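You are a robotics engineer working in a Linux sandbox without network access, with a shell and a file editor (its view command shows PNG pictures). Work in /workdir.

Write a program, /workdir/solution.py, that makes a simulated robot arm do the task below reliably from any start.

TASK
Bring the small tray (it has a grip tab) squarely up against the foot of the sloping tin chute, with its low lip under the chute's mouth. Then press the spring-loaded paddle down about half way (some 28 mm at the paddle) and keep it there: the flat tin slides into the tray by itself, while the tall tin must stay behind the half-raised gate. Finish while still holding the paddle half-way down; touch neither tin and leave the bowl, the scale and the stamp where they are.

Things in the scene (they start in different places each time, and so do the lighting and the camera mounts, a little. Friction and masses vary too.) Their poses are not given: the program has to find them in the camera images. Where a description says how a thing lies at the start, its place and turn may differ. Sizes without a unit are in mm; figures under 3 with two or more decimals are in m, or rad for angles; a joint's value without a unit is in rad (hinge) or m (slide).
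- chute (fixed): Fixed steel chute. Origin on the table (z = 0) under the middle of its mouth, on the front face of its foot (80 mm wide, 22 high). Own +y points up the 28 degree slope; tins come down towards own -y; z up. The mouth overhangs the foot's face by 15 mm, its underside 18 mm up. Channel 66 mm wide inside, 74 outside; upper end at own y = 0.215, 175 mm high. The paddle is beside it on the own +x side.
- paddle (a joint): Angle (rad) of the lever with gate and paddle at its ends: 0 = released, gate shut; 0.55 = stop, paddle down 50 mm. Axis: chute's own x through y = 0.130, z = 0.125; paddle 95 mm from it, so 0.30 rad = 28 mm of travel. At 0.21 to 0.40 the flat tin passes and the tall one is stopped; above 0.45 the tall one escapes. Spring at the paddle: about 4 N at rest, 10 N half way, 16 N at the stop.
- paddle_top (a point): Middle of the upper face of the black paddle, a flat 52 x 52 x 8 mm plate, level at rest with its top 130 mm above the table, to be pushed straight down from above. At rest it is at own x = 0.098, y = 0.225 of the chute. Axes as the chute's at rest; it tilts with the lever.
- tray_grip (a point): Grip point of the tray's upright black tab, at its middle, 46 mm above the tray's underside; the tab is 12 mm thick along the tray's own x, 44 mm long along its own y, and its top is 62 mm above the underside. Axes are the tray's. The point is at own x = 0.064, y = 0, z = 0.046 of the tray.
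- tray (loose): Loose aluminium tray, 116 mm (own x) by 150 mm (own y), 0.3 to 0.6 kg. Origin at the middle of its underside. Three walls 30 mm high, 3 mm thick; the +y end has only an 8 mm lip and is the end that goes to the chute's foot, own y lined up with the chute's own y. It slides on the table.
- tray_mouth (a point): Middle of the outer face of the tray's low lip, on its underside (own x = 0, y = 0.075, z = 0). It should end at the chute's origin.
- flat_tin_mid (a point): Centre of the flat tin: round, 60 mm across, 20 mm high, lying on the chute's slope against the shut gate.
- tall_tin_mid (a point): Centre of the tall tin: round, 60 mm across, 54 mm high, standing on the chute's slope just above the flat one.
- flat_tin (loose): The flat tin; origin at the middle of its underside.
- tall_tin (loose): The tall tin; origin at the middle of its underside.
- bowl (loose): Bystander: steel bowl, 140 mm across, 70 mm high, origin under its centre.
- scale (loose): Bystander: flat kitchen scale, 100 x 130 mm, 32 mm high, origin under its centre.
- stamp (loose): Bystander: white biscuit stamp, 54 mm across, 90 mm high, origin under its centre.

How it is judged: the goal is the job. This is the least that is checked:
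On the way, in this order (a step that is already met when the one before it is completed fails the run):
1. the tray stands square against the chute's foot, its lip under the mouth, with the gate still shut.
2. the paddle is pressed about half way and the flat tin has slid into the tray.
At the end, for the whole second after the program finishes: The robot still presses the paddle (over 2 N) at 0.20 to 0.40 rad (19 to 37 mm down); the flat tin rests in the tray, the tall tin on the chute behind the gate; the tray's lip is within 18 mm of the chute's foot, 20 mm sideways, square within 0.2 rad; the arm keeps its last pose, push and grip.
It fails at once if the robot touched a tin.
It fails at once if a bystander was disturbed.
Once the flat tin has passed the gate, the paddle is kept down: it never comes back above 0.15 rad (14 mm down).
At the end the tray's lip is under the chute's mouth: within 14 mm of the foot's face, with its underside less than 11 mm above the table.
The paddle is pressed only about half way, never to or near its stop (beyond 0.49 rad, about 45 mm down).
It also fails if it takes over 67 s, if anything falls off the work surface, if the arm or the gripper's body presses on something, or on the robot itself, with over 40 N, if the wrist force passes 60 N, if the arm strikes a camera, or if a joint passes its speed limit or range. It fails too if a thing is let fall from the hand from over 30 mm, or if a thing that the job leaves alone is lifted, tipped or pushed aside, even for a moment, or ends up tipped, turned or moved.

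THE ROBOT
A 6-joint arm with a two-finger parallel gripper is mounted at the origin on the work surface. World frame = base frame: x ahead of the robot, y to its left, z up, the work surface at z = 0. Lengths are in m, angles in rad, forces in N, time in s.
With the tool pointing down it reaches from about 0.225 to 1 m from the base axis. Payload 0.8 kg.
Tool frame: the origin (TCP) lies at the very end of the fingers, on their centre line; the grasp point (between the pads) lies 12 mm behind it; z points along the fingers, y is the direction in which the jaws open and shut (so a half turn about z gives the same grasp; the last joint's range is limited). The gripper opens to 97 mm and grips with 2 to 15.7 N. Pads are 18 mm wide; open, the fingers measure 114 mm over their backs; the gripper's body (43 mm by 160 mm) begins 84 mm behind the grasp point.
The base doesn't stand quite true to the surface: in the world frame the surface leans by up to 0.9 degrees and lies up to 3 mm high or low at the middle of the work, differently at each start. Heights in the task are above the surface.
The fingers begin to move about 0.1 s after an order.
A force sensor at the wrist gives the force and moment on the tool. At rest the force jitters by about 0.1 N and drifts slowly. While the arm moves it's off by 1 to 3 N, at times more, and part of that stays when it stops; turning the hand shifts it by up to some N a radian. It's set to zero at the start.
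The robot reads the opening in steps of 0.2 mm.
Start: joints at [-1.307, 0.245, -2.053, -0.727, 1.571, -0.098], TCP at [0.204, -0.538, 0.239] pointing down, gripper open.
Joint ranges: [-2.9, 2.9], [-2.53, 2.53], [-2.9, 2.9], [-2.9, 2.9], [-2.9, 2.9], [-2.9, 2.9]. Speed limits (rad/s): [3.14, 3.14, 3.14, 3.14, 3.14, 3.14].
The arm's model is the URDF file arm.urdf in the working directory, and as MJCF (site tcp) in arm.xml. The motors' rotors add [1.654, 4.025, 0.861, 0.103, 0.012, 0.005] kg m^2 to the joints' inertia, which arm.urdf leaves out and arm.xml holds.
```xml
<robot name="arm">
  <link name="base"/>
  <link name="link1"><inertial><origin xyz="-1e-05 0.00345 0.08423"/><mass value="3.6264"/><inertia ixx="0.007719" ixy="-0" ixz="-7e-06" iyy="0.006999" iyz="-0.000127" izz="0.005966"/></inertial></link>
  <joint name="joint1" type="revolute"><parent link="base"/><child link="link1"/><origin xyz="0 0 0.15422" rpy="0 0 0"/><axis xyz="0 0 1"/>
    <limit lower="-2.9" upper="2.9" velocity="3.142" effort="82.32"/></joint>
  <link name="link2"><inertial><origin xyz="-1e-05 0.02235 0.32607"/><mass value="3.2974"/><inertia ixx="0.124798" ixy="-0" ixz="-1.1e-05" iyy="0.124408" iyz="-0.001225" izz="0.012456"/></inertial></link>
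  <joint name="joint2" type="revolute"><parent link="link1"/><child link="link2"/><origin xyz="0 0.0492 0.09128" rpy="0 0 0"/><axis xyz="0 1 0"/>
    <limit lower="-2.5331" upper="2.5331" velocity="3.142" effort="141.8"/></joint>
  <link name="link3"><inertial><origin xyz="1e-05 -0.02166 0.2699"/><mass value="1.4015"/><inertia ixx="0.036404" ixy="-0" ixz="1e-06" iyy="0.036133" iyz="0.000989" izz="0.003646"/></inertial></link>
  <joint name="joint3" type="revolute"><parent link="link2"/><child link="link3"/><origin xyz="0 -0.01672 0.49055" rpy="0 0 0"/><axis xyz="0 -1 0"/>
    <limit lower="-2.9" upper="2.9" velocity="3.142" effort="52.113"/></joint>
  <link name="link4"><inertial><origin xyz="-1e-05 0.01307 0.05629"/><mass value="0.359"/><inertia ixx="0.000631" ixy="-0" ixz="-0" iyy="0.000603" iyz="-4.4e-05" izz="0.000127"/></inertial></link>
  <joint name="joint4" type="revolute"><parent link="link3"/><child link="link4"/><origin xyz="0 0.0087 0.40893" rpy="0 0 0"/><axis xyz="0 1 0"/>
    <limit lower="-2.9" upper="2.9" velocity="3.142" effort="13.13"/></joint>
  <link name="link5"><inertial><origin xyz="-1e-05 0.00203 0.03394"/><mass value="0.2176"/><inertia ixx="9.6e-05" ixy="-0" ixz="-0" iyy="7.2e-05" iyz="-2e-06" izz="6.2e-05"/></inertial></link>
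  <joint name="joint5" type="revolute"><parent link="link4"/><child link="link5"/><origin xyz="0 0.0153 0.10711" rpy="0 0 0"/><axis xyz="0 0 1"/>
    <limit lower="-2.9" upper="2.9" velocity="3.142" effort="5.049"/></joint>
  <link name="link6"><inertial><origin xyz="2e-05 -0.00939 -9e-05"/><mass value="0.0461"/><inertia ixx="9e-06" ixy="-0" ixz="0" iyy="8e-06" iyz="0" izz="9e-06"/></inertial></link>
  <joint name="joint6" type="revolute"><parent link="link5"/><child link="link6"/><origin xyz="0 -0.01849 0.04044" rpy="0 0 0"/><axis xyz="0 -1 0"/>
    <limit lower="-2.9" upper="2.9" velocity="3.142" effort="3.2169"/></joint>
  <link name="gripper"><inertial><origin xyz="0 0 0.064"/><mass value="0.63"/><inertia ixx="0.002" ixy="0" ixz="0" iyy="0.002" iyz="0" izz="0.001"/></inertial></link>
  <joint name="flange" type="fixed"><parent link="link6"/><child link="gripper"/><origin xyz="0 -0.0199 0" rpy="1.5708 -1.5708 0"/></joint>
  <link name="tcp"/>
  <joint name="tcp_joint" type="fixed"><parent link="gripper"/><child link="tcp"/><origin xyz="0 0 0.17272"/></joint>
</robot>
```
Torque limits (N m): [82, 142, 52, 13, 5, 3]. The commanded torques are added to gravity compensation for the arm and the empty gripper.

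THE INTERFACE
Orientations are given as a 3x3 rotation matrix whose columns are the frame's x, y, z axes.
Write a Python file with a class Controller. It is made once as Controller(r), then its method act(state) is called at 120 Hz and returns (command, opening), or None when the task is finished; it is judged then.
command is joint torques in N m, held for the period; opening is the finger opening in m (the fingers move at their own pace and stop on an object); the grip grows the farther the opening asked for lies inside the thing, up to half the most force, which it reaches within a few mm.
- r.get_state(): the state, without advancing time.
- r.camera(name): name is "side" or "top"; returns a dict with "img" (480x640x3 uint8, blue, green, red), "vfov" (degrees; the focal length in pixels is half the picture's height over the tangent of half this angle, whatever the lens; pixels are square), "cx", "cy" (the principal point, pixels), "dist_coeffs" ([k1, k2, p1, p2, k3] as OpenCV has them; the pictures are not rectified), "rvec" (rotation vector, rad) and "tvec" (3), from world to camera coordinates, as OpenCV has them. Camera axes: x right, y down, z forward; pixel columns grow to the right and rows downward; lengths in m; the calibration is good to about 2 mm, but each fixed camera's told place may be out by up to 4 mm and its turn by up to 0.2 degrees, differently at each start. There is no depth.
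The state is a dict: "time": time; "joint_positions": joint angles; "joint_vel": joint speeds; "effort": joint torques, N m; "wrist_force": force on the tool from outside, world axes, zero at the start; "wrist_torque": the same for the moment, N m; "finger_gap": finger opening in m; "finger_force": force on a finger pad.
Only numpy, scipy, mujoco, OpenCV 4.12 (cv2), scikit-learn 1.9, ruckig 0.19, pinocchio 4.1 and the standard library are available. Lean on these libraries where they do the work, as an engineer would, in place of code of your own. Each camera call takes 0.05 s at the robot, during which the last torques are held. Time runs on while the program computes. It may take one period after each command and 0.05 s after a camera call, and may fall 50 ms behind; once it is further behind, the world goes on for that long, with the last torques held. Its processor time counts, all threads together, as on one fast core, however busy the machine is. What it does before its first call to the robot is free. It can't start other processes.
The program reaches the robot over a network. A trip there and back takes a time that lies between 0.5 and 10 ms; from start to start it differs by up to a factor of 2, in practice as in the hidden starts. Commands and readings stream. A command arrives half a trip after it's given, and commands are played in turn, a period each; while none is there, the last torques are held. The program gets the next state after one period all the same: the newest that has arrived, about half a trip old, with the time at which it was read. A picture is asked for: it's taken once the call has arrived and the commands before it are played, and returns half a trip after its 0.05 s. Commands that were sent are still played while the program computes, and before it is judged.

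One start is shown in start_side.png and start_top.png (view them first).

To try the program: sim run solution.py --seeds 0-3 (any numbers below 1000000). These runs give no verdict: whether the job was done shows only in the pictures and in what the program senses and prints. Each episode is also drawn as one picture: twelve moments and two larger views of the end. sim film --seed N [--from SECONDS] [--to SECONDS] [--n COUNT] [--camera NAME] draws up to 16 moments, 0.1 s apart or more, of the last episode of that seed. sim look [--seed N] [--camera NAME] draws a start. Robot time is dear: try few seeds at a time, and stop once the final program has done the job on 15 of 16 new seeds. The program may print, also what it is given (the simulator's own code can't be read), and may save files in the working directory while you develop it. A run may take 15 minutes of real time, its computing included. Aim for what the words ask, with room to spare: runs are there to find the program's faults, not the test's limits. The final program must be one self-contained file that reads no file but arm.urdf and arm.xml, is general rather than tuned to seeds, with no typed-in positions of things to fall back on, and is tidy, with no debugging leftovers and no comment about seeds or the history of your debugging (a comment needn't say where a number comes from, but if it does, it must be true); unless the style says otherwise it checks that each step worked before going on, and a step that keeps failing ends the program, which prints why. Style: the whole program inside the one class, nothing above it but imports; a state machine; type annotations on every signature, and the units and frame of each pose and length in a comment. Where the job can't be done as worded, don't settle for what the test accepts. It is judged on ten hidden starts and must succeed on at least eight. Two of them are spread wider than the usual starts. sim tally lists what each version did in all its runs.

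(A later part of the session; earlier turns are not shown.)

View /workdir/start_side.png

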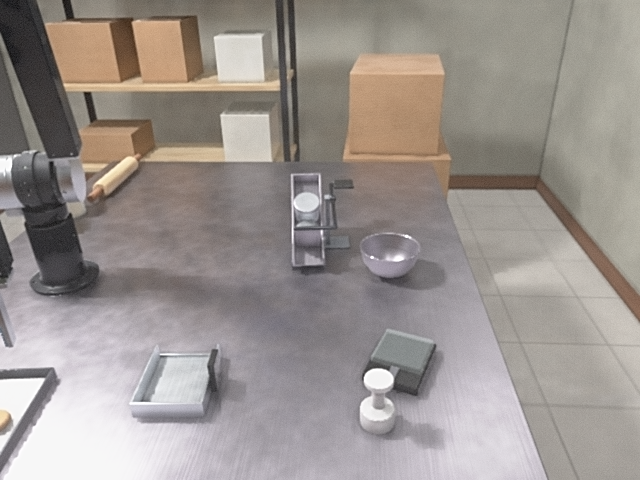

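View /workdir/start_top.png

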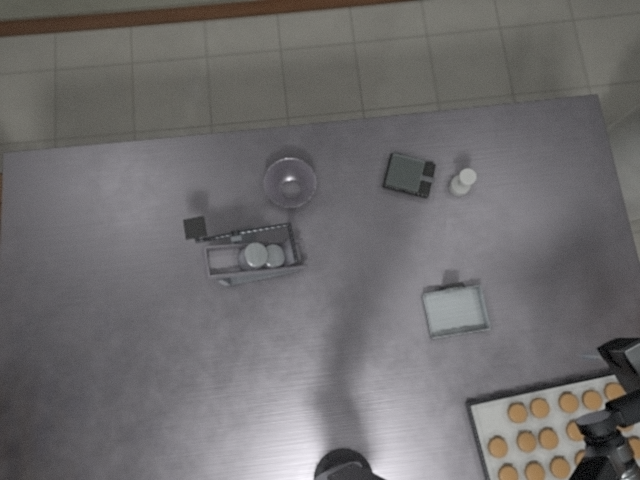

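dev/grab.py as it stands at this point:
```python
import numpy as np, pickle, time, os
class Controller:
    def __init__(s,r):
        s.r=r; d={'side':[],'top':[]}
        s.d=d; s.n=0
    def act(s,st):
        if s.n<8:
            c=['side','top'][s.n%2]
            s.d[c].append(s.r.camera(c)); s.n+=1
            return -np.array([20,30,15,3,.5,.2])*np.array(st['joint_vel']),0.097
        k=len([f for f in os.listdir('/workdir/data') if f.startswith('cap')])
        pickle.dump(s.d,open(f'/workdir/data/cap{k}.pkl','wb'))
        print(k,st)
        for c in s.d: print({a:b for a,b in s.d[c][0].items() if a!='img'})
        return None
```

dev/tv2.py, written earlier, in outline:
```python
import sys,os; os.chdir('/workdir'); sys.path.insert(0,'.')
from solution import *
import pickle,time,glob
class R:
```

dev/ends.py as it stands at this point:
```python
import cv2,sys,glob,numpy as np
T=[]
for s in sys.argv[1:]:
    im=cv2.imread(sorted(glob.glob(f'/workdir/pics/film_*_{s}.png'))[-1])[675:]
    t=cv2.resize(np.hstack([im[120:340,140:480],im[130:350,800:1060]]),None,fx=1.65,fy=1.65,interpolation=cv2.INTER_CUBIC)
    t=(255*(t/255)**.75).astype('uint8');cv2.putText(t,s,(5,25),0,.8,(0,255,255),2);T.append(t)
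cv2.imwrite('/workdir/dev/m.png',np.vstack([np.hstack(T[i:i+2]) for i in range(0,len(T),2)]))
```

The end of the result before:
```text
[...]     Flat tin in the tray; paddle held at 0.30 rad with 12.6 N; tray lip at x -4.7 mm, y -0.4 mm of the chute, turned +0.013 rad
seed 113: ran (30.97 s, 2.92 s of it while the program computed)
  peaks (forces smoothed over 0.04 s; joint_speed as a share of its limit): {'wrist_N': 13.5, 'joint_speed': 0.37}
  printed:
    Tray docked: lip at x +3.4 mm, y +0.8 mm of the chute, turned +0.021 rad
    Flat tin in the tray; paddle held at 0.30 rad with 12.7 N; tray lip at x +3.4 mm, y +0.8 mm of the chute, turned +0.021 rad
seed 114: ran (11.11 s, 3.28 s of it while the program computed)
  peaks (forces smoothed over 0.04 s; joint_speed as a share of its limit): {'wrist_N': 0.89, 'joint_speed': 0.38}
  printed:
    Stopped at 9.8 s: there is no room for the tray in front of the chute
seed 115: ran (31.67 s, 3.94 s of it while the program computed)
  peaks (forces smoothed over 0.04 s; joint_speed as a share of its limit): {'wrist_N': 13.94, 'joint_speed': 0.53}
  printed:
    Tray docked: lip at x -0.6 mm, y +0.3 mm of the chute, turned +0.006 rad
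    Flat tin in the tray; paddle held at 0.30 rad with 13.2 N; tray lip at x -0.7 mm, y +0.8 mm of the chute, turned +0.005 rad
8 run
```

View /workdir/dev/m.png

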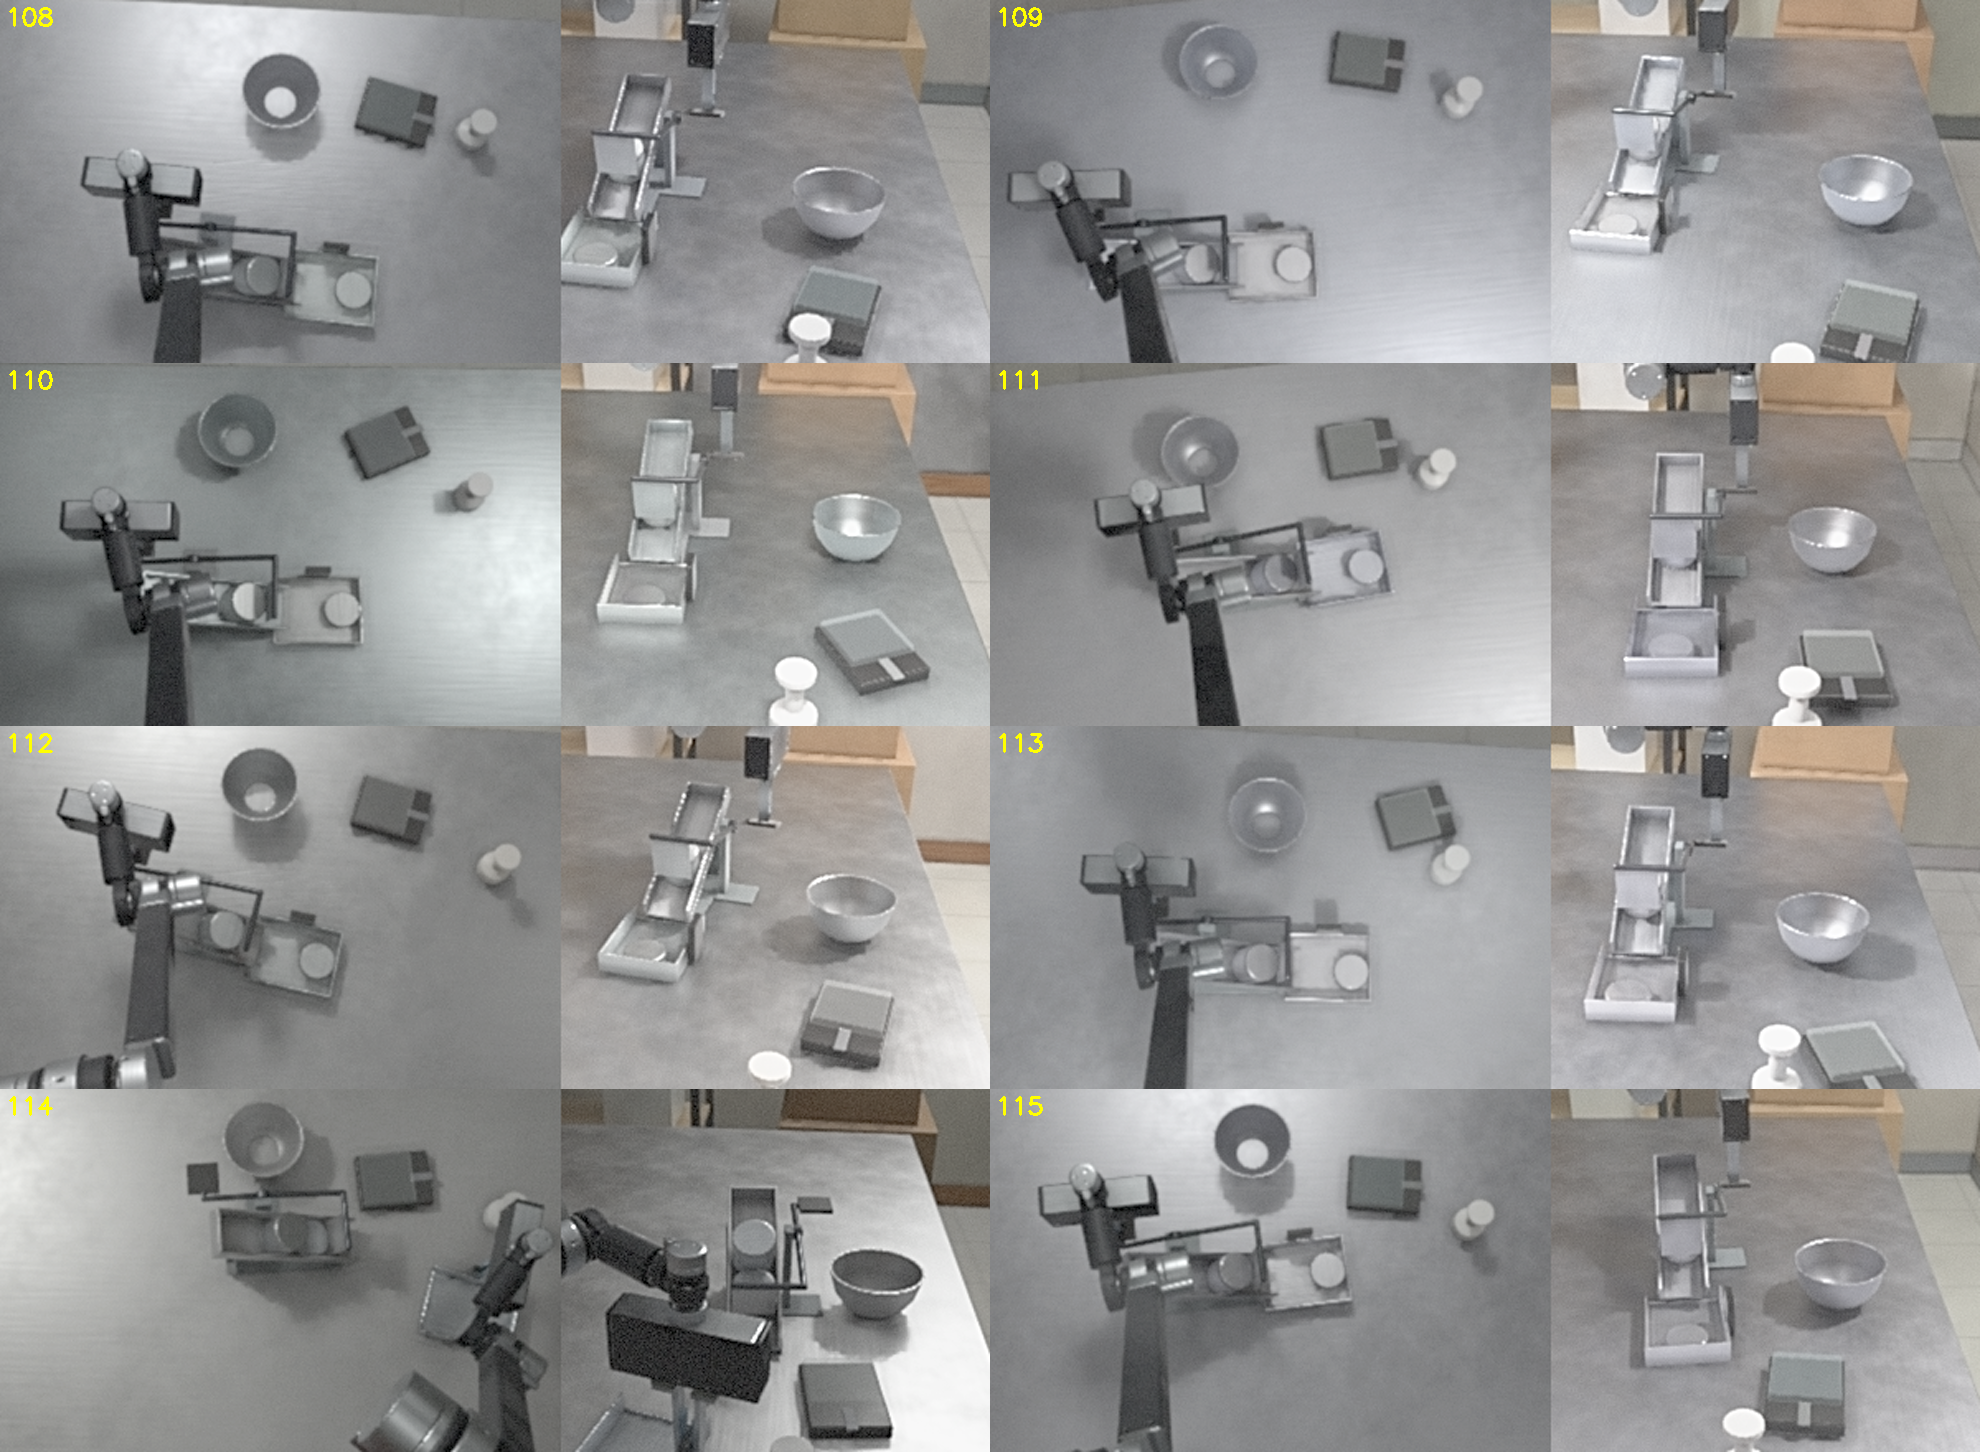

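```bash
cd /workdir; sim run dev/grab.py --seeds 114 >/dev/null; mv data/cap0.pkl data/s114.pkl; cat > dev/t6.py <<'E'
from tv2 import *
d=pickle.load(open('data/s114.pkl','rb'));views={c:v._make_view(d[c]) for c in d};v.fits=v._find_all(views)
for n,f in v.fits.items(): print(n,f.pose.round(3),round(f.score,2))
for g in (0,.025,.034,.05): print(g,v._clearance(v._tray_goal(g)[None]).round(4))
c=v.fits['chute'].pose;P=(v._place(v.fits['scale'].pose,v.shapes['scale'].points)-[c[0],c[1],0])@v._turn(c[2]);print('scale in chute frame',P.min(0).round(3),P.max(0).round(3))
im=cv2.resize(d['top'][0]['img'],None,fx=4,fy=4,interpolation=cv2.INTER_CUBIC)
for n,p in [('scale',v.fits['scale'].pose),('tray',v._tray_goal(0))]:
  for u in v._project(views['top'],v._place(p,v.shapes[n].points)): cv2.circle(im,tuple((u*4+1.5).astype(int)),1,(0,0,255),-1)
cv2.imwrite('dev/m.png',im[500:1400,900:2100])
E
python dev/t6.py
```

View /workdir/dev/m.png

```text
chute [ 0.62  -0.127  0.087] 0.72
tray [ 0.507 -0.35  -0.255] 0.72
bowl [0.793 0.005 0.   ] 0.86
scale [ 0.737 -0.226  0.108] 0.71
stamp [ 0.677 -0.414  0.   ] 0.69
0 [-0.025   0.0728 -0.0138  0.1136]
0.025 [-0.0014  0.0863 -0.0143  0.0886]
0.034 [ 0.0076  0.0919 -0.0145  0.0796]
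0.05 [ 0.0236  0.1015 -0.0149  0.0636]
scale in chute frame [ 0.057 -0.175  0.   ] [ 0.16  -0.043  0.032]
```

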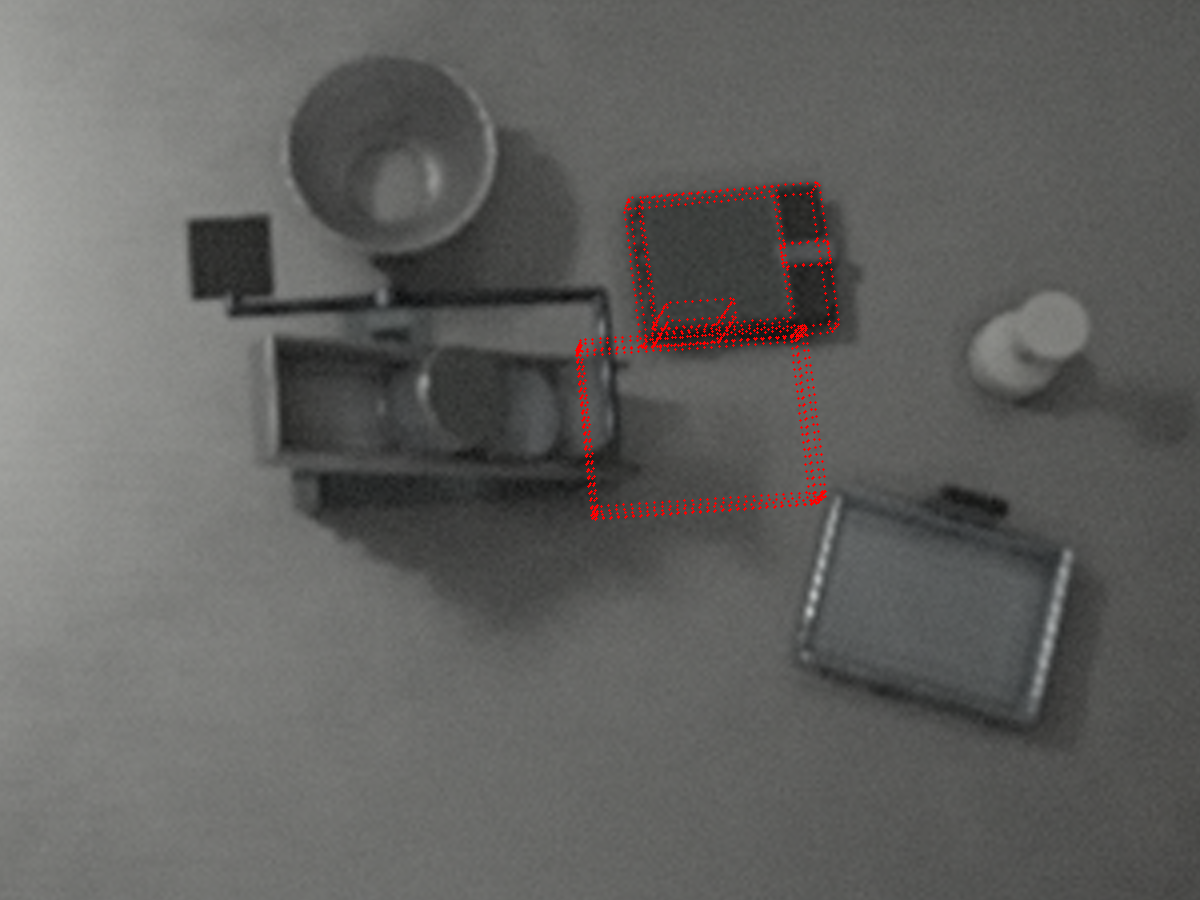

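```bash
cd /workdir; for s in $(seq 100 115); do cp $(sim look --seed $s --camera top | awk '{print $2}') data/look_top_$s.png; done; python - <<'E'
import cv2,glob,numpy as np
T=[]
for s in range(100,116):
    e=cv2.imread(sorted(glob.glob(f'pics/film_*_{s}.png'),key=lambda f:int(f.split('_')[1]))[-1 if s!=114 else -2],0)[675:,:600]
    a=cv2.resize(cv2.imread(f'data/look_top_{s}.png',0),(600,450),interpolation=cv2.INTER_AREA)
    hp=lambda x:(lambda l:cv2.GaussianBlur(l,(0,0),.8)-cv2.GaussianBlur(l,(0,0),8))(np.log(x.astype('float32')+10))
    a,e=hp(a),hp(e);t=(128+250*np.dstack([a,a,e])).clip(0,255).astype('uint8')[110:320,170:490]
    t=cv2.resize(t,None,fx=1.5,fy=1.5);cv2.putText(t,str(s),(5,20),0,.7,(0,255,255),2);T.append(t)
cv2.imwrite('dev/m.png',np.vstack([np.hstack(T[i:i+4]) for i in range(0,16,4)]))
E
sed -n '425,$p' solution.py; sim tally
```

View /workdir/dev/m.png

```text
        """Hold the goal for a time."""
        until = self.sensed["time"] + seconds
        while self.sensed["time"] < until:
            yield

    def _tare(self) -> Generator:
        """Let the arm settle, then take the wrist force as zero."""
        yield from self._wait(0.35)
        self.force_zero = self.force.copy()

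    def _load(self) -> np.ndarray:
        """Force on the tool since the last tare, N, world frame."""
        return self.force - self.force_zero

    def _move(self, target: np.ndarray, limits: tuple, stop: Callable[[], bool] | None = None) -> Generator:
        """Go straight to a hand pose; returns True if stop() ended the move early."""
        speed, accel, turn_speed, turn_accel = limits
        request = ruckig.InputParameter(4)
        request.current_position, request.target_position = list(self.goal), list(target)
        request.max_velocity = [speed] * 3 + [turn_speed]
        request.max_acceleration = [accel] * 3 + [turn_accel]
        request.max_jerk = [8 * accel] * 3 + [8 * turn_accel]
        request.synchronization = ruckig.Synchronization.Phase
        path = ruckig.Trajectory(4)
        ruckig.Ruckig(4).calculate(request, path)
        elapsed, stopped = 0.0, False
        while elapsed < path.duration and not stopped:
            elapsed = min(elapsed + self.dt, path.duration)
            self.goal, self.goal_speed, self.goal_accel = map(np.array, path.at_time(elapsed))
            yield
            stopped = stop is not None and stop()
        self.goal_speed, self.goal_accel = np.zeros(4), np.zeros(4)
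        return stopped

    def _kinematics(self, q: np.ndarray) -> tuple[np.ndarray, np.ndarray, np.ndarray]:
        """TCP position (m), rotation and 6x6 Jacobian, world frame, at joint angles q (rad)."""
        self.arm_data.qpos[:] = q
        mujoco.mj_kinematics(self.arm, self.arm_data)
        mujoco.mj_comPos(self.arm, self.arm_data)
        tcp, jacobian = self.arm_data.site("tcp"), np.zeros((6, 6))
        mujoco.mj_jacSite(self.arm, self.arm_data, jacobian[:3], jacobian[3:], tcp.id)
        return tcp.xpos.copy(), tcp.xmat.reshape(3, 3).copy(), jacobian

    def _hand(self) -> np.ndarray:
        """The measured hand pose."""
        position, rotation, _ = self._kinematics(self.sensed["joint_positions"])
        return np.r_[position, np.arctan2(rotation[1, 0], rotation[0, 0])]

    def _servo(self) -> np.ndarray:
        """Joint torques (N m) that track the goal: inverse kinematics, then computed torque."""
        moving = bool(np.any(self.goal_speed))
        if self.sliding and moving:
            self.rise += self.SLIDE_YIELD * (self._load()[2] - self.SLIDE_FORCE) * self.dt
            self.rise = float(np.clip(self.rise, -0.012, 0.012))
        position, rotation, jacobian = self._kinematics(self.q_goal)
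        wanted = self._turn(self.goal[3]) @ np.diag([1.0, -1.0, -1.0])
        error = np.r_[self.goal[:3] + [0.0, 0.0, self.rise] - position, cv2.Rodrigues(wanted @ rotation.T)[0].ravel()]
        rates = [np.insert(rate, 3, [0.0, 0.0]) for rate in (self.goal_speed, self.goal_accel)]
        step, speed, accel = np.linalg.solve(jacobian, np.column_stack([error, *rates])).T
        self.q_goal += step

        lag = self.q_goal - self.sensed["joint_positions"]
        data = self.arm_data
        data.qvel[:] = speed
        data.qacc[:] = accel + self.STIFFNESS * lag + self.DAMPING * (speed - self.sensed["joint_vel"])
        mujoco.mj_inverse(self.arm, data)
        if moving:                            # at rest, integrating against stiction would make the arm hunt
            push = np.zeros(6)
            mujoco.mj_mulM(self.arm, data, push, self.INTEGRAL * lag * self.dt)
            self.integral = np.clip(self.integral + push, -0.3 * self.TORQUE_LIMIT, 0.3 * self.TORQUE_LIMIT)
        torque = data.qfrc_inverse + self.integral + self.FRICTION * np.tanh(speed / 0.005)
        return np.clip(torque, -self.TORQUE_LIMIT, self.TORQUE_LIMIT)

    # ---------------------------------------------------------------- vision

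    def _look(self, count: int) -> Generator:
        """Take count shots with each camera, servoing in between; returns the views by name."""
        yield from self._wait(0.2)
        shots = {"top": [], "side": []}
        for _, name in itertools.product(range(count), shots):
            shots[name].append(self.robot.camera(name))
            yield from self._wait(0.1)
        return {name: self._make_view(taken) for name, taken in shots.items()}

    def _find_all(self, views: dict[str, View]) -> dict[str, Fit]:
        """Fit every thing, choosing the best set of matches in which no two share a place."""
        chute = max(self._search(self.shapes["chute"], views, None), key=lambda fit: fit.score)
        options = {name: self._search(self.shapes[name], views, chute) for name in ("tray", "bowl", "scale", "stamp")}

        def merit(fits: tuple) -> float:
            """Total score, less one for each pair that overlaps."""
            return sum(fit.score for fit in fits) - sum(
                np.hypot(*(a.pose - b.pose)[:2]) < 0.07 for a, b in itertools.combinations(fits, 2))

        return {"chute": chute, **dict(zip(options, max(itertools.product(*options.values()), key=merit)))}

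    def _search(self, shape: Shape, views: dict[str, View], chute: Fit | None) -> list[Fit]:
        """The likeliest fits of a shape, away from the chute if that is known already."""
        side = views["side"]
        taken = self._place(chute.pose, self.shapes["chute"].points) if chute else np.empty((0, 3))

        def promise(candidate: tuple[np.ndarray, float]) -> float:
            """A candidate's score from above plus its best score from the side."""
            pose, score = candidate
            return score + self._match(side, self._edges_from(shape, side, pose), pose, self.SIDE_SHIFTS).max()

        ranked = sorted(self._candidates(shape, views["top"], 40, taken), key=promise, reverse=True)
        return [self._fit(shape, views, pose, chute.shift if chute else None) for pose, _ in ranked[:4]]

    def _scorer(self, shape: Shape, views: dict[str, View], guess: np.ndarray) -> Callable[[np.ndarray], float]:
        """Two-view score of poses near guess, for a shape near the chute and so with its picture shift."""
        shifts = {"top": np.zeros(2), "side": self.fits["chute"].shift}
        edges = {name: self._edges_from(shape, view, guess) for name, view in views.items()}
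        return lambda pose: np.mean([self._match(views[name], edges[name], pose, shifts[name]) for name in views])

    def _refit(self, shape: Shape, views: dict[str, View], guess: np.ndarray, reach: tuple) -> Fit:
        """Best fit within reach (x m, y m, yaw rad; own frame) of a guessed pose."""
        score = self._scorer(shape, views, guess)
        steps = np.array([0.004, 0.004, 0.0 if shape.circular else 0.06])
        spans = [np.linspace(-far, far, 1 + round(2 * far / step)) if far else [0.0] for far, step in zip(reach, steps)]
        starts = [guess + self._turn(guess[2]) @ offset for offset in itertools.product(*spans)]
        pose, best = self._climb(score, starts, steps / 2)
        return self.Fit(pose, self.fits["chute"].shift, best)

    def _tin_gain(self, tray: np.ndarray, before: dict[str, View], after: dict[str, View]) -> float:
        """How much better the flat tin's outline matches in the tray (a pose) after than before."""
        tin = self._refit(self.shapes["flat tin"], after, tray, (0.024, 0.044, 0.0))
        return tin.score - self._scorer(self.shapes["flat tin"], before, tin.pose)(tin.pose)

    def _lever_angle(self, side: View) -> float:
        """The lever's angle (rad), from where the side camera sees the gate's end of it."""
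        chute = self.fits["chute"]
        gate = self._edges_from(self.shapes["gate"], side, chute.pose)

        def score(angle: float) -> float:
            """Edge response with the lever at an angle (rad)."""
            points = self._swing(gate.points, angle)
            tangents = self._swing(gate.points + gate.tangents, angle) - points
            return self._match(side, gate._replace(points=points, tangents=tangents), chute.pose, chute.shift)[0]

        return float(max(np.arange(0.0, 0.55, 0.005), key=score))

    @staticmethod
    def _turn(yaw: float) -> np.ndarray:
        """Rotation matrix for yaw (rad) about z."""
        c, s = np.cos(yaw), np.sin(yaw)
        return np.array([[c, -s, 0.0], [s, c, 0.0], [0.0, 0.0, 1.0]])

    def _place(self, pose: np.ndarray, points: np.ndarray) -> np.ndarray:
        """World positions (m) of points (m) given in the frame of a pose."""
        return np.asarray(points) @ self._turn(pose[2]).T + [pose[0], pose[1], 0.0]

    def _build_shape(self, solids: list[tuple], spots: ArrayLike, circular: bool) -> Shape:
        """Sample the edges of solids, each (centre m, size m, pitch about x rad), own frame.

        A size of three numbers is a box; one of two is a cylinder's diameter and height.
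        """
        spec = mujoco.MjSpec()
        points, tangents = [], []
        for centre, size, pitch in solids:
            half = np.array(size) / 2
            tilt = cv2.Rodrigues(np.array([pitch, 0.0, 0.0]))[0]
            is_box = len(half) == 3
            spec.worldbody.add_geom(
                type=mujoco.mjtGeom.mjGEOM_BOX if is_box else mujoco.mjtGeom.mjGEOM_CYLINDER,
                pos=centre, size=np.resize(half, 3), quat=[np.cos(pitch / 2), np.sin(pitch / 2), 0, 0])
            edges = []
            if is_box:
                for axis in np.flatnonzero(half > self.EDGE_STEP):
                    along = np.eye(3)[axis]
                    count = round(2 * half[axis] / self.EDGE_STEP)
                    for signs in ((1, 1), (1, -1), (-1, 1), (-1, -1)):
                        middle = np.insert(signs, axis, 0) * half
                        edges += [(middle + along * half[axis] * ((2 * i + 1) / count - 1), along)
                                  for i in range(count)]
            else:
                count = round(2 * np.pi * half[0] / self.EDGE_STEP)
                for angle in np.linspace(0, 2 * np.pi, count, endpoint=False):
                    rim = self._turn(angle)
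                    edges += [(rim @ [half[0], 0, z], rim[:, 1]) for z in (-half[1], half[1])]
            points += [centre + tilt @ point for point, _ in edges]
            tangents += [tilt @ tangent for _, tangent in edges]
        model = spec.compile()
        data = mujoco.MjData(model)
        mujoco.mj_forward(model, data)
        return self.Shape(model, data, np.array(points), np.array(tangents), np.reshape(spots, (-1, 4)), circular)

    def _build_shapes(self) -> dict[str, Shape]:
        """Models of the things; all lengths in m in each thing's own frame."""
        def on_slope(x: float, up: float, above: float, size: tuple) -> tuple:
            """A solid centred so far up the slope from, and above, the mouth's lower edge."""
            c, s = np.cos(self.SLOPE), np.sin(self.SLOPE)
            return (x, -0.015 + up * c - above * s, 0.018 + up * s + above * c), size, self.SLOPE

        gate = [
            ((0.064, 0.065, 0.1175), (0.007, 0.130, 0.007), 0.115),     # lever's front half
            ((0.016, 0.0, 0.110), (0.100, 0.007, 0.007), 0.0),          # bar that carries the gate
        ]
        chute = [
            on_slope(0.0, 0.1315, 0.002, (0.074, 0.263, 0.004)),        # floor
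            on_slope(-0.035, 0.1315, 0.0145, (0.004, 0.263, 0.029)),    # walls
            on_slope(0.035, 0.1315, 0.0145, (0.004, 0.263, 0.029)),
            on_slope(0.0, 0.261, 0.0145, (0.074, 0.004, 0.029)),
            on_slope(0.0, 0.149, 0.031, (0.060, 0.054)),                # tall tin
            on_slope(0.0, 0.089, 0.014, (0.060, 0.020)),                # flat tin
            ((0.098, 0.225, 0.126), (0.052, 0.052, 0.008), 0.0),        # paddle
            ((0.064, 0.177, 0.125), (0.007, 0.095, 0.007), 0.0),        # lever's back half
            *gate,
        ]
        tray = [
            ((0.0, 0.0, 0.0015), (0.116, 0.150, 0.003), 0.0),           # floor
            ((-0.0565, 0.0, 0.015), (0.003, 0.150, 0.030), 0.0),        # walls
            ((0.0565, 0.0, 0.015), (0.003, 0.150, 0.030), 0.0),
            ((0.0, -0.0735, 0.015), (0.116, 0.003, 0.030), 0.0),
            ((0.0, 0.0735, 0.004), (0.116, 0.003, 0.008), 0.0),         # lip
            ((0.064, 0.0, 0.031), (0.012, 0.044, 0.062), 0.0),          # tab
        ]
        bowl = [((0.0, 0.0, 0.069), (0.140, 0.002), 0.0)]               # rim
        scale = [
            ((0.0, 0.0, 0.011), (0.100, 0.130, 0.022), 0.0),            # body
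            ((0.0, 0.013, 0.027), (0.092, 0.092, 0.010), 0.0),          # platter
            ((0.0, -0.049, 0.023), (0.016, 0.032, 0.002), 0.0),         # display
        ]
        stamp = [((0.0, 0.0, 0.015), (0.054, 0.030), 0.0), ((0.0, 0.0, 0.085), (0.044, 0.010), 0.0)]
        tin = [((0.0, 0.0, 0.013), (0.060, 0.020), 0.0)]                # as it lies on the tray's floor
        angular = {"chute": chute, "gate": gate, "tray": tray, "scale": scale}
        circular = {"bowl": bowl, "stamp": stamp, "flat tin": tin}
        tab_spots = [(x, y, 0.060, sign) for x, sign in ((0.065, 1), (0.076, -1)) for y in np.linspace(-0.02, 0.02, 9)]
        return {name: self._build_shape(solids, tab_spots if name == "tray" else [], name in circular)
                for name, solids in (angular | circular).items()}

    def _make_view(self, shots: list[dict]) -> View:
        """Average several shots of one camera and take their contrast-normalised gradient."""
        shot = shots[0]
        grey = np.mean([cv2.cvtColor(s["img"], cv2.COLOR_BGR2GRAY) for s in shots], axis=0, dtype=np.float32)
        level = cv2.GaussianBlur(np.log(grey + 15), (0, 0), 0.6)
        gradient = np.dstack([cv2.Scharr(level, -1, 1, 0), cv2.Scharr(level, -1, 0, 1)]) / 32
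        strength = cv2.GaussianBlur(np.linalg.norm(gradient, axis=2), (0, 0), 2.0)
        darkness = np.tanh((cv2.GaussianBlur(level, (0, 0), 5.0) - level) / 0.4)
        focal = grey.shape[0] / 2 / np.tan(np.radians(shot["vfov"]) / 2)
        matrix = np.array([[focal, 0, shot["cx"]], [0, focal, shot["cy"]], [0, 0, 1]])
        rotation = cv2.Rodrigues(np.asarray(shot["rvec"], float))[0]
        return self.View(matrix, np.asarray(shot["dist_coeffs"], float), rotation,
                         -rotation.T @ shot["tvec"], gradient / (strength[..., None] + 0.025), darkness)

    @staticmethod
    def _project(view: View, points: np.ndarray) -> np.ndarray:
        """Pixels of world points (m); much faster than cv2.projectPoints, which adds Jacobians."""
        seen = (points - view.eye) @ view.rotation.T
        x, y = seen[..., 0] / seen[..., 2], seen[..., 1] / seen[..., 2]
        k1, k2, p1, p2, k3 = view.distortion
        r2 = x * x + y * y
        radial = 1 + r2 * (k1 + r2 * (k2 + r2 * k3))
        bent = np.stack([x * radial + 2 * p1 * x * y + p2 * (r2 + 2 * x * x),
                         y * radial + 2 * p2 * x * y + p1 * (r2 + 2 * y * y)], axis=-1)
        return bent * view.matrix[0, 0] + view.matrix[:2, 2]

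    @staticmethod
    def _visible(shape: Shape, eye: np.ndarray) -> Shape:
        """The shape with only those edge points that it doesn't hide from eye (own frame, m)."""
        rays = shape.points - eye
        lengths = np.linalg.norm(rays, axis=1)
        geom = np.zeros(1, np.int32)
        hits = np.array([mujoco.mj_ray(shape.model, shape.data, eye, ray, None, 1, -1, geom)
                         for ray in rays / lengths[:, None]])
        keep = (hits < 0) | (hits > lengths - 0.001)
        return shape._replace(points=shape.points[keep], tangents=shape.tangents[keep])

    @staticmethod
    def _edge_response(gradient: np.ndarray, direction: np.ndarray) -> np.ndarray:
        """How well gradients (... x 2) agree with edges that run in unit directions (... x 2)."""
        across = gradient[..., 0] * direction[..., 1] - gradient[..., 1] * direction[..., 0]
        along = gradient[..., 0] * direction[..., 0] + gradient[..., 1] * direction[..., 1]
        return np.abs(across) - np.abs(along)

    def _match(self, view: View, shape: Shape, pose: np.ndarray, shifts: np.ndarray) -> np.ndarray:
        """Score of a shape at a pose, for each picture shift (k x 2, px): mean edge response plus darkness."""
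        def sample(picture: np.ndarray, pixels: np.ndarray) -> np.ndarray:
            """A picture's values at pixels, one row per shift."""
            where = (pixels + np.reshape(shifts, (-1, 1, 2))).astype(np.float32)
            return cv2.remap(picture, where, None, cv2.INTER_LINEAR)

        pixels = self._project(view, self._place(pose, shape.points))
        runs = self._project(view, self._place(pose, shape.points + 0.001 * shape.tangents)) - pixels
        response = self._edge_response(sample(view.gradient, pixels), runs.astype(np.float32))
        score = response.sum(axis=1) / np.linalg.norm(runs, axis=1).sum()
        if len(shape.spots):
            darkness = sample(view.darkness, self._project(view, self._place(pose, shape.spots[:, :3])))
            score += self.DARK_WEIGHT * (darkness * shape.spots[:, 3]).mean(axis=1)
        return score

    def _candidates(self, shape: Shape, top: View, count: int, taken: np.ndarray) -> list[tuple[np.ndarray, float]]:
        """The best poses, with scores, from a coarse search of the whole work area in the top picture.

        Places near the taken points (world frame, m) are left out.
        """
        cell, bins, margin = self.SEARCH_CELL, 12, 40
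        from_above = self._visible(shape, np.array([0.0, 0.0, 100.0]))
        points, tangents = from_above.points, from_above.tangents
        keep = np.flatnonzero(np.abs(tangents[:, 2]) < 0.7)
        keep = keep[::1 + len(keep) // 130]
        middle = points[keep].mean(axis=0) * [1, 1, 0]
        points, tangents = points[keep] - middle, tangents[keep]
        xs, ys = np.arange(*self.SEARCH_X, cell), np.arange(*self.SEARCH_Y, cell)
        grid = np.stack(np.meshgrid(xs, ys, [0.0], indexing="ij"), axis=-1)[:, :, 0]

        # One response picture per edge direction, resampled onto level planes 10 mm apart.
        centre = grid.mean(axis=(0, 1))
        responses = []
        for angle in np.arange(bins) * np.pi / bins:
            run = np.diff(self._project(top, centre + np.outer([0, 0.01], self._turn(angle)[:, 0])), axis=0)[0]
            response = self._edge_response(top.gradient, (run / np.linalg.norm(run)).astype(np.float32))
            responses.append(cv2.GaussianBlur(response, (0, 0), 1.3))
        levels = np.round(points[:, 2] / 0.01).astype(int)
        planes = {}
        for level in set(levels):
            where = self._project(top, grid + [0, 0, 0.01 * level]).astype(np.float32)
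            planes[level] = [np.pad(cv2.remap(r, where, None, cv2.INTER_LINEAR), margin) for r in responses]

        yaws = np.zeros(1) if shape.circular else np.arange(0, 2 * np.pi, np.pi / 36)
        votes = np.zeros((len(yaws), len(xs), len(ys)), np.float32)
        for vote, yaw in zip(votes, yaws):
            cells = np.round(points @ self._turn(yaw).T / cell).astype(int) + margin
            slots = np.round((np.arctan2(tangents[:, 1], tangents[:, 0]) + yaw) * bins / np.pi).astype(int)
            for (i, j, _), level, slot in zip(cells, levels, slots % bins):
                vote += planes[level][slot][i:i + len(xs), j:j + len(ys)]
        nearest, _ = spatial.KDTree(taken[:, :2]).query(grid[..., :2], distance_upper_bound=0.04)
        votes[:, np.isfinite(nearest)] = -np.inf
        poses = []
        for _ in range(count):
            k, i, j = np.unravel_index(votes.argmax(), votes.shape)
            origin = grid[i, j] - self._turn(yaws[k]) @ middle
            poses.append((np.r_[origin[:2], yaws[k]], float(votes[k, i, j]) / len(points)))
            votes[np.arange(k - 4, k + 5) % len(yaws), max(i - 5, 0):i + 6, max(j - 5, 0):j + 6] = -np.inf
        return poses

    def _edges_from(self, shape: Shape, view: View, pose: np.ndarray) -> Shape:
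        """The shape with only those edges that a camera can see when it is at a pose."""
        return self._visible(shape, (view.eye - [pose[0], pose[1], 0.0]) @ self._turn(pose[2]))

    @staticmethod
    def _climb(score: Callable[[np.ndarray], float], starts: list, steps: ArrayLike) -> tuple[np.ndarray, float]:
        """The highest local maximum of score reached from the best three starts; steps are the first strides."""
        simplex = np.vstack([np.zeros(len(steps)), np.eye(len(steps))])
        peaks = []
        for start in sorted(starts, key=score)[-3:]:
            found = optimize.minimize(lambda u: -score(start + u * steps), simplex[0], method="Nelder-Mead",
                                      options={"initial_simplex": simplex, "xatol": 0.1, "fatol": 1e-3})
            peaks.append((start + found.x * steps, -float(found.fun)))
        return max(peaks, key=lambda peak: peak[1])

    def _fit(self, shape: Shape, views: dict[str, View], guess: np.ndarray, usual: np.ndarray | None) -> Fit:
        """Refine a coarse pose in both pictures, letting the side picture shift, near usual (px) if given."""
        top, side = views["top"], views["side"]
        top_edges, side_edges = self._edges_from(shape, top, guess), self._edges_from(shape, side, guess)

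        def top_score(pose: np.ndarray) -> float:
            """Score of a pose from above."""
            return self._match(top, top_edges, pose, np.zeros(2))[0]

        def side_scores(pose: np.ndarray, shifts: np.ndarray) -> np.ndarray:
            """Scores of a pose from the side, for each shift (px)."""
            cost = 0.0 if usual is None else (shifts - usual) ** 2 @ self.SHIFT_COST
            return self._match(side, side_edges, pose, shifts) - cost

        turn = 0.0 if shape.circular else 0.02
        pose, _ = self._climb(top_score, [guess], [0.003, 0.003, turn])
        nudges = np.linspace(-0.012, 0.012, 9)
        poses = sorted((pose + [dx, dy, 0.0] for dx, dy in itertools.product(nudges, nudges)), key=top_score)[-6:]
        starts = [np.r_[pose, self.SIDE_SHIFTS[side_scores(pose, self.SIDE_SHIFTS).argmax()]] for pose in poses]
        best, score = self._climb(lambda p: (top_score(p[:3]) + side_scores(p[:3], p[3:])[0]) / 2,
                                  starts, [0.0015, 0.0015, turn / 2, 0.7, 0.7])
        return self.Fit(np.r_[best[:2], self._wrap(best[2])], best[3:], score)
version 1, dev/grab.py: 33 runs, on seeds 0-3,5,7-8,11-14,16,20-39,114; peak wrist force 0 N, highest fall 0 mm, largest shift of a thing to be left alone 0 mm
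version 2, dev/trial.py: 1 runs, on seeds 2; peak wrist force 14 N, highest fall 5 mm, largest shift of a thing to be left alone 0 mm
version 3, dev/trial.py: 4 runs, on seeds 5,11,24,31; peak wrist force 14 N, highest fall 6 mm, largest shift of a thing to be left alone 0 mm
version 4, dev/trial.py: 2 runs, on seeds 13,24; peak wrist force 14 N, highest fall 6 mm, largest shift of a thing to be left alone 0 mm
version 5, dev/trial_fault.py: 1 runs, on seeds 3; peak wrist force 17 N, highest fall 5 mm, largest shift of a thing to be left alone 0 mm
version 6, dev/trial_fault.py: 1 runs, on seeds 14; peak wrist force 13 N, highest fall 4 mm, largest shift of a thing to be left alone 0 mm
version 7, solution.py as it stands: 16 runs, on seeds 100-115; peak wrist force 16 N, highest fall 6 mm, largest shift of a thing to be left alone 0 mm
```

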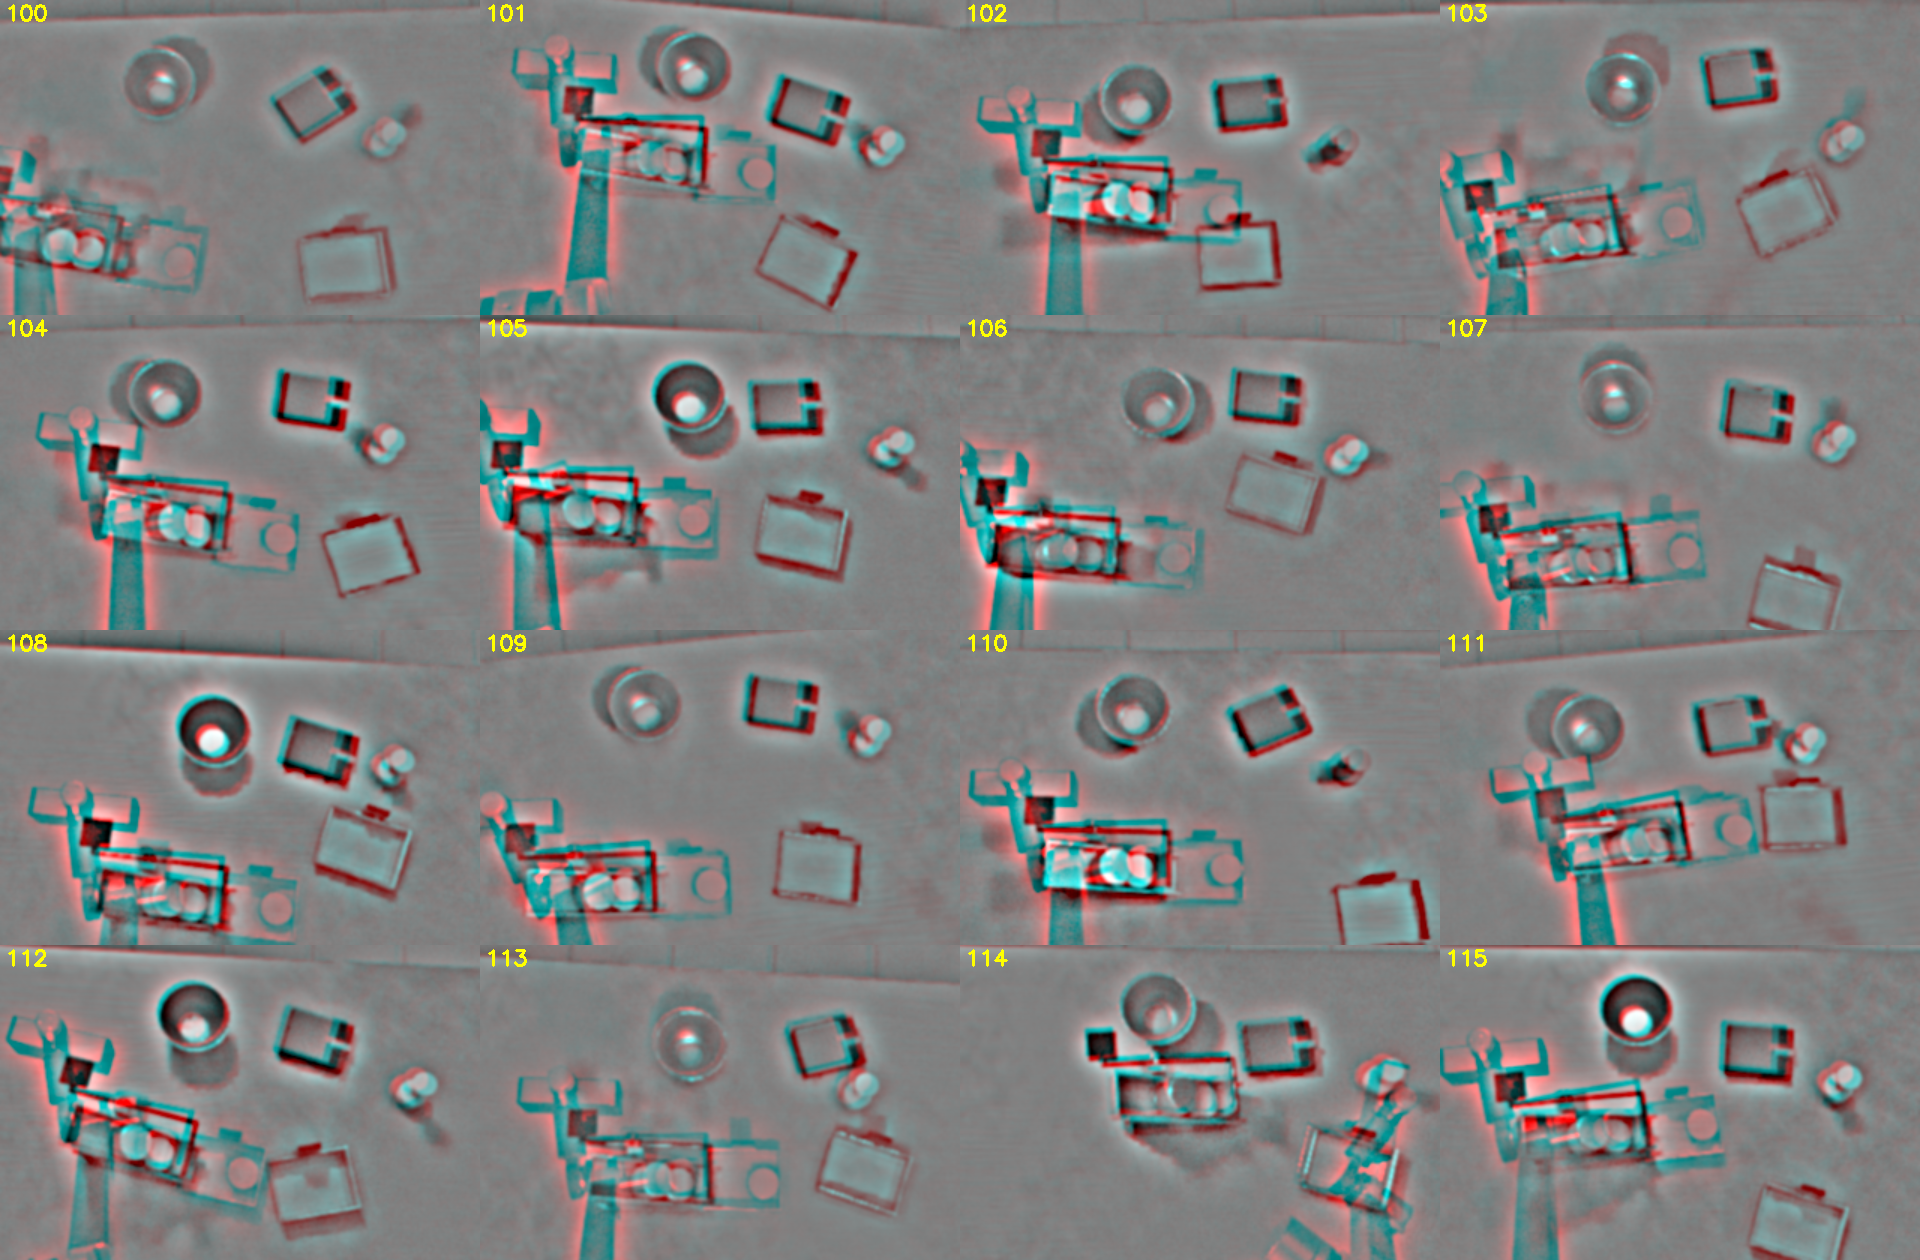

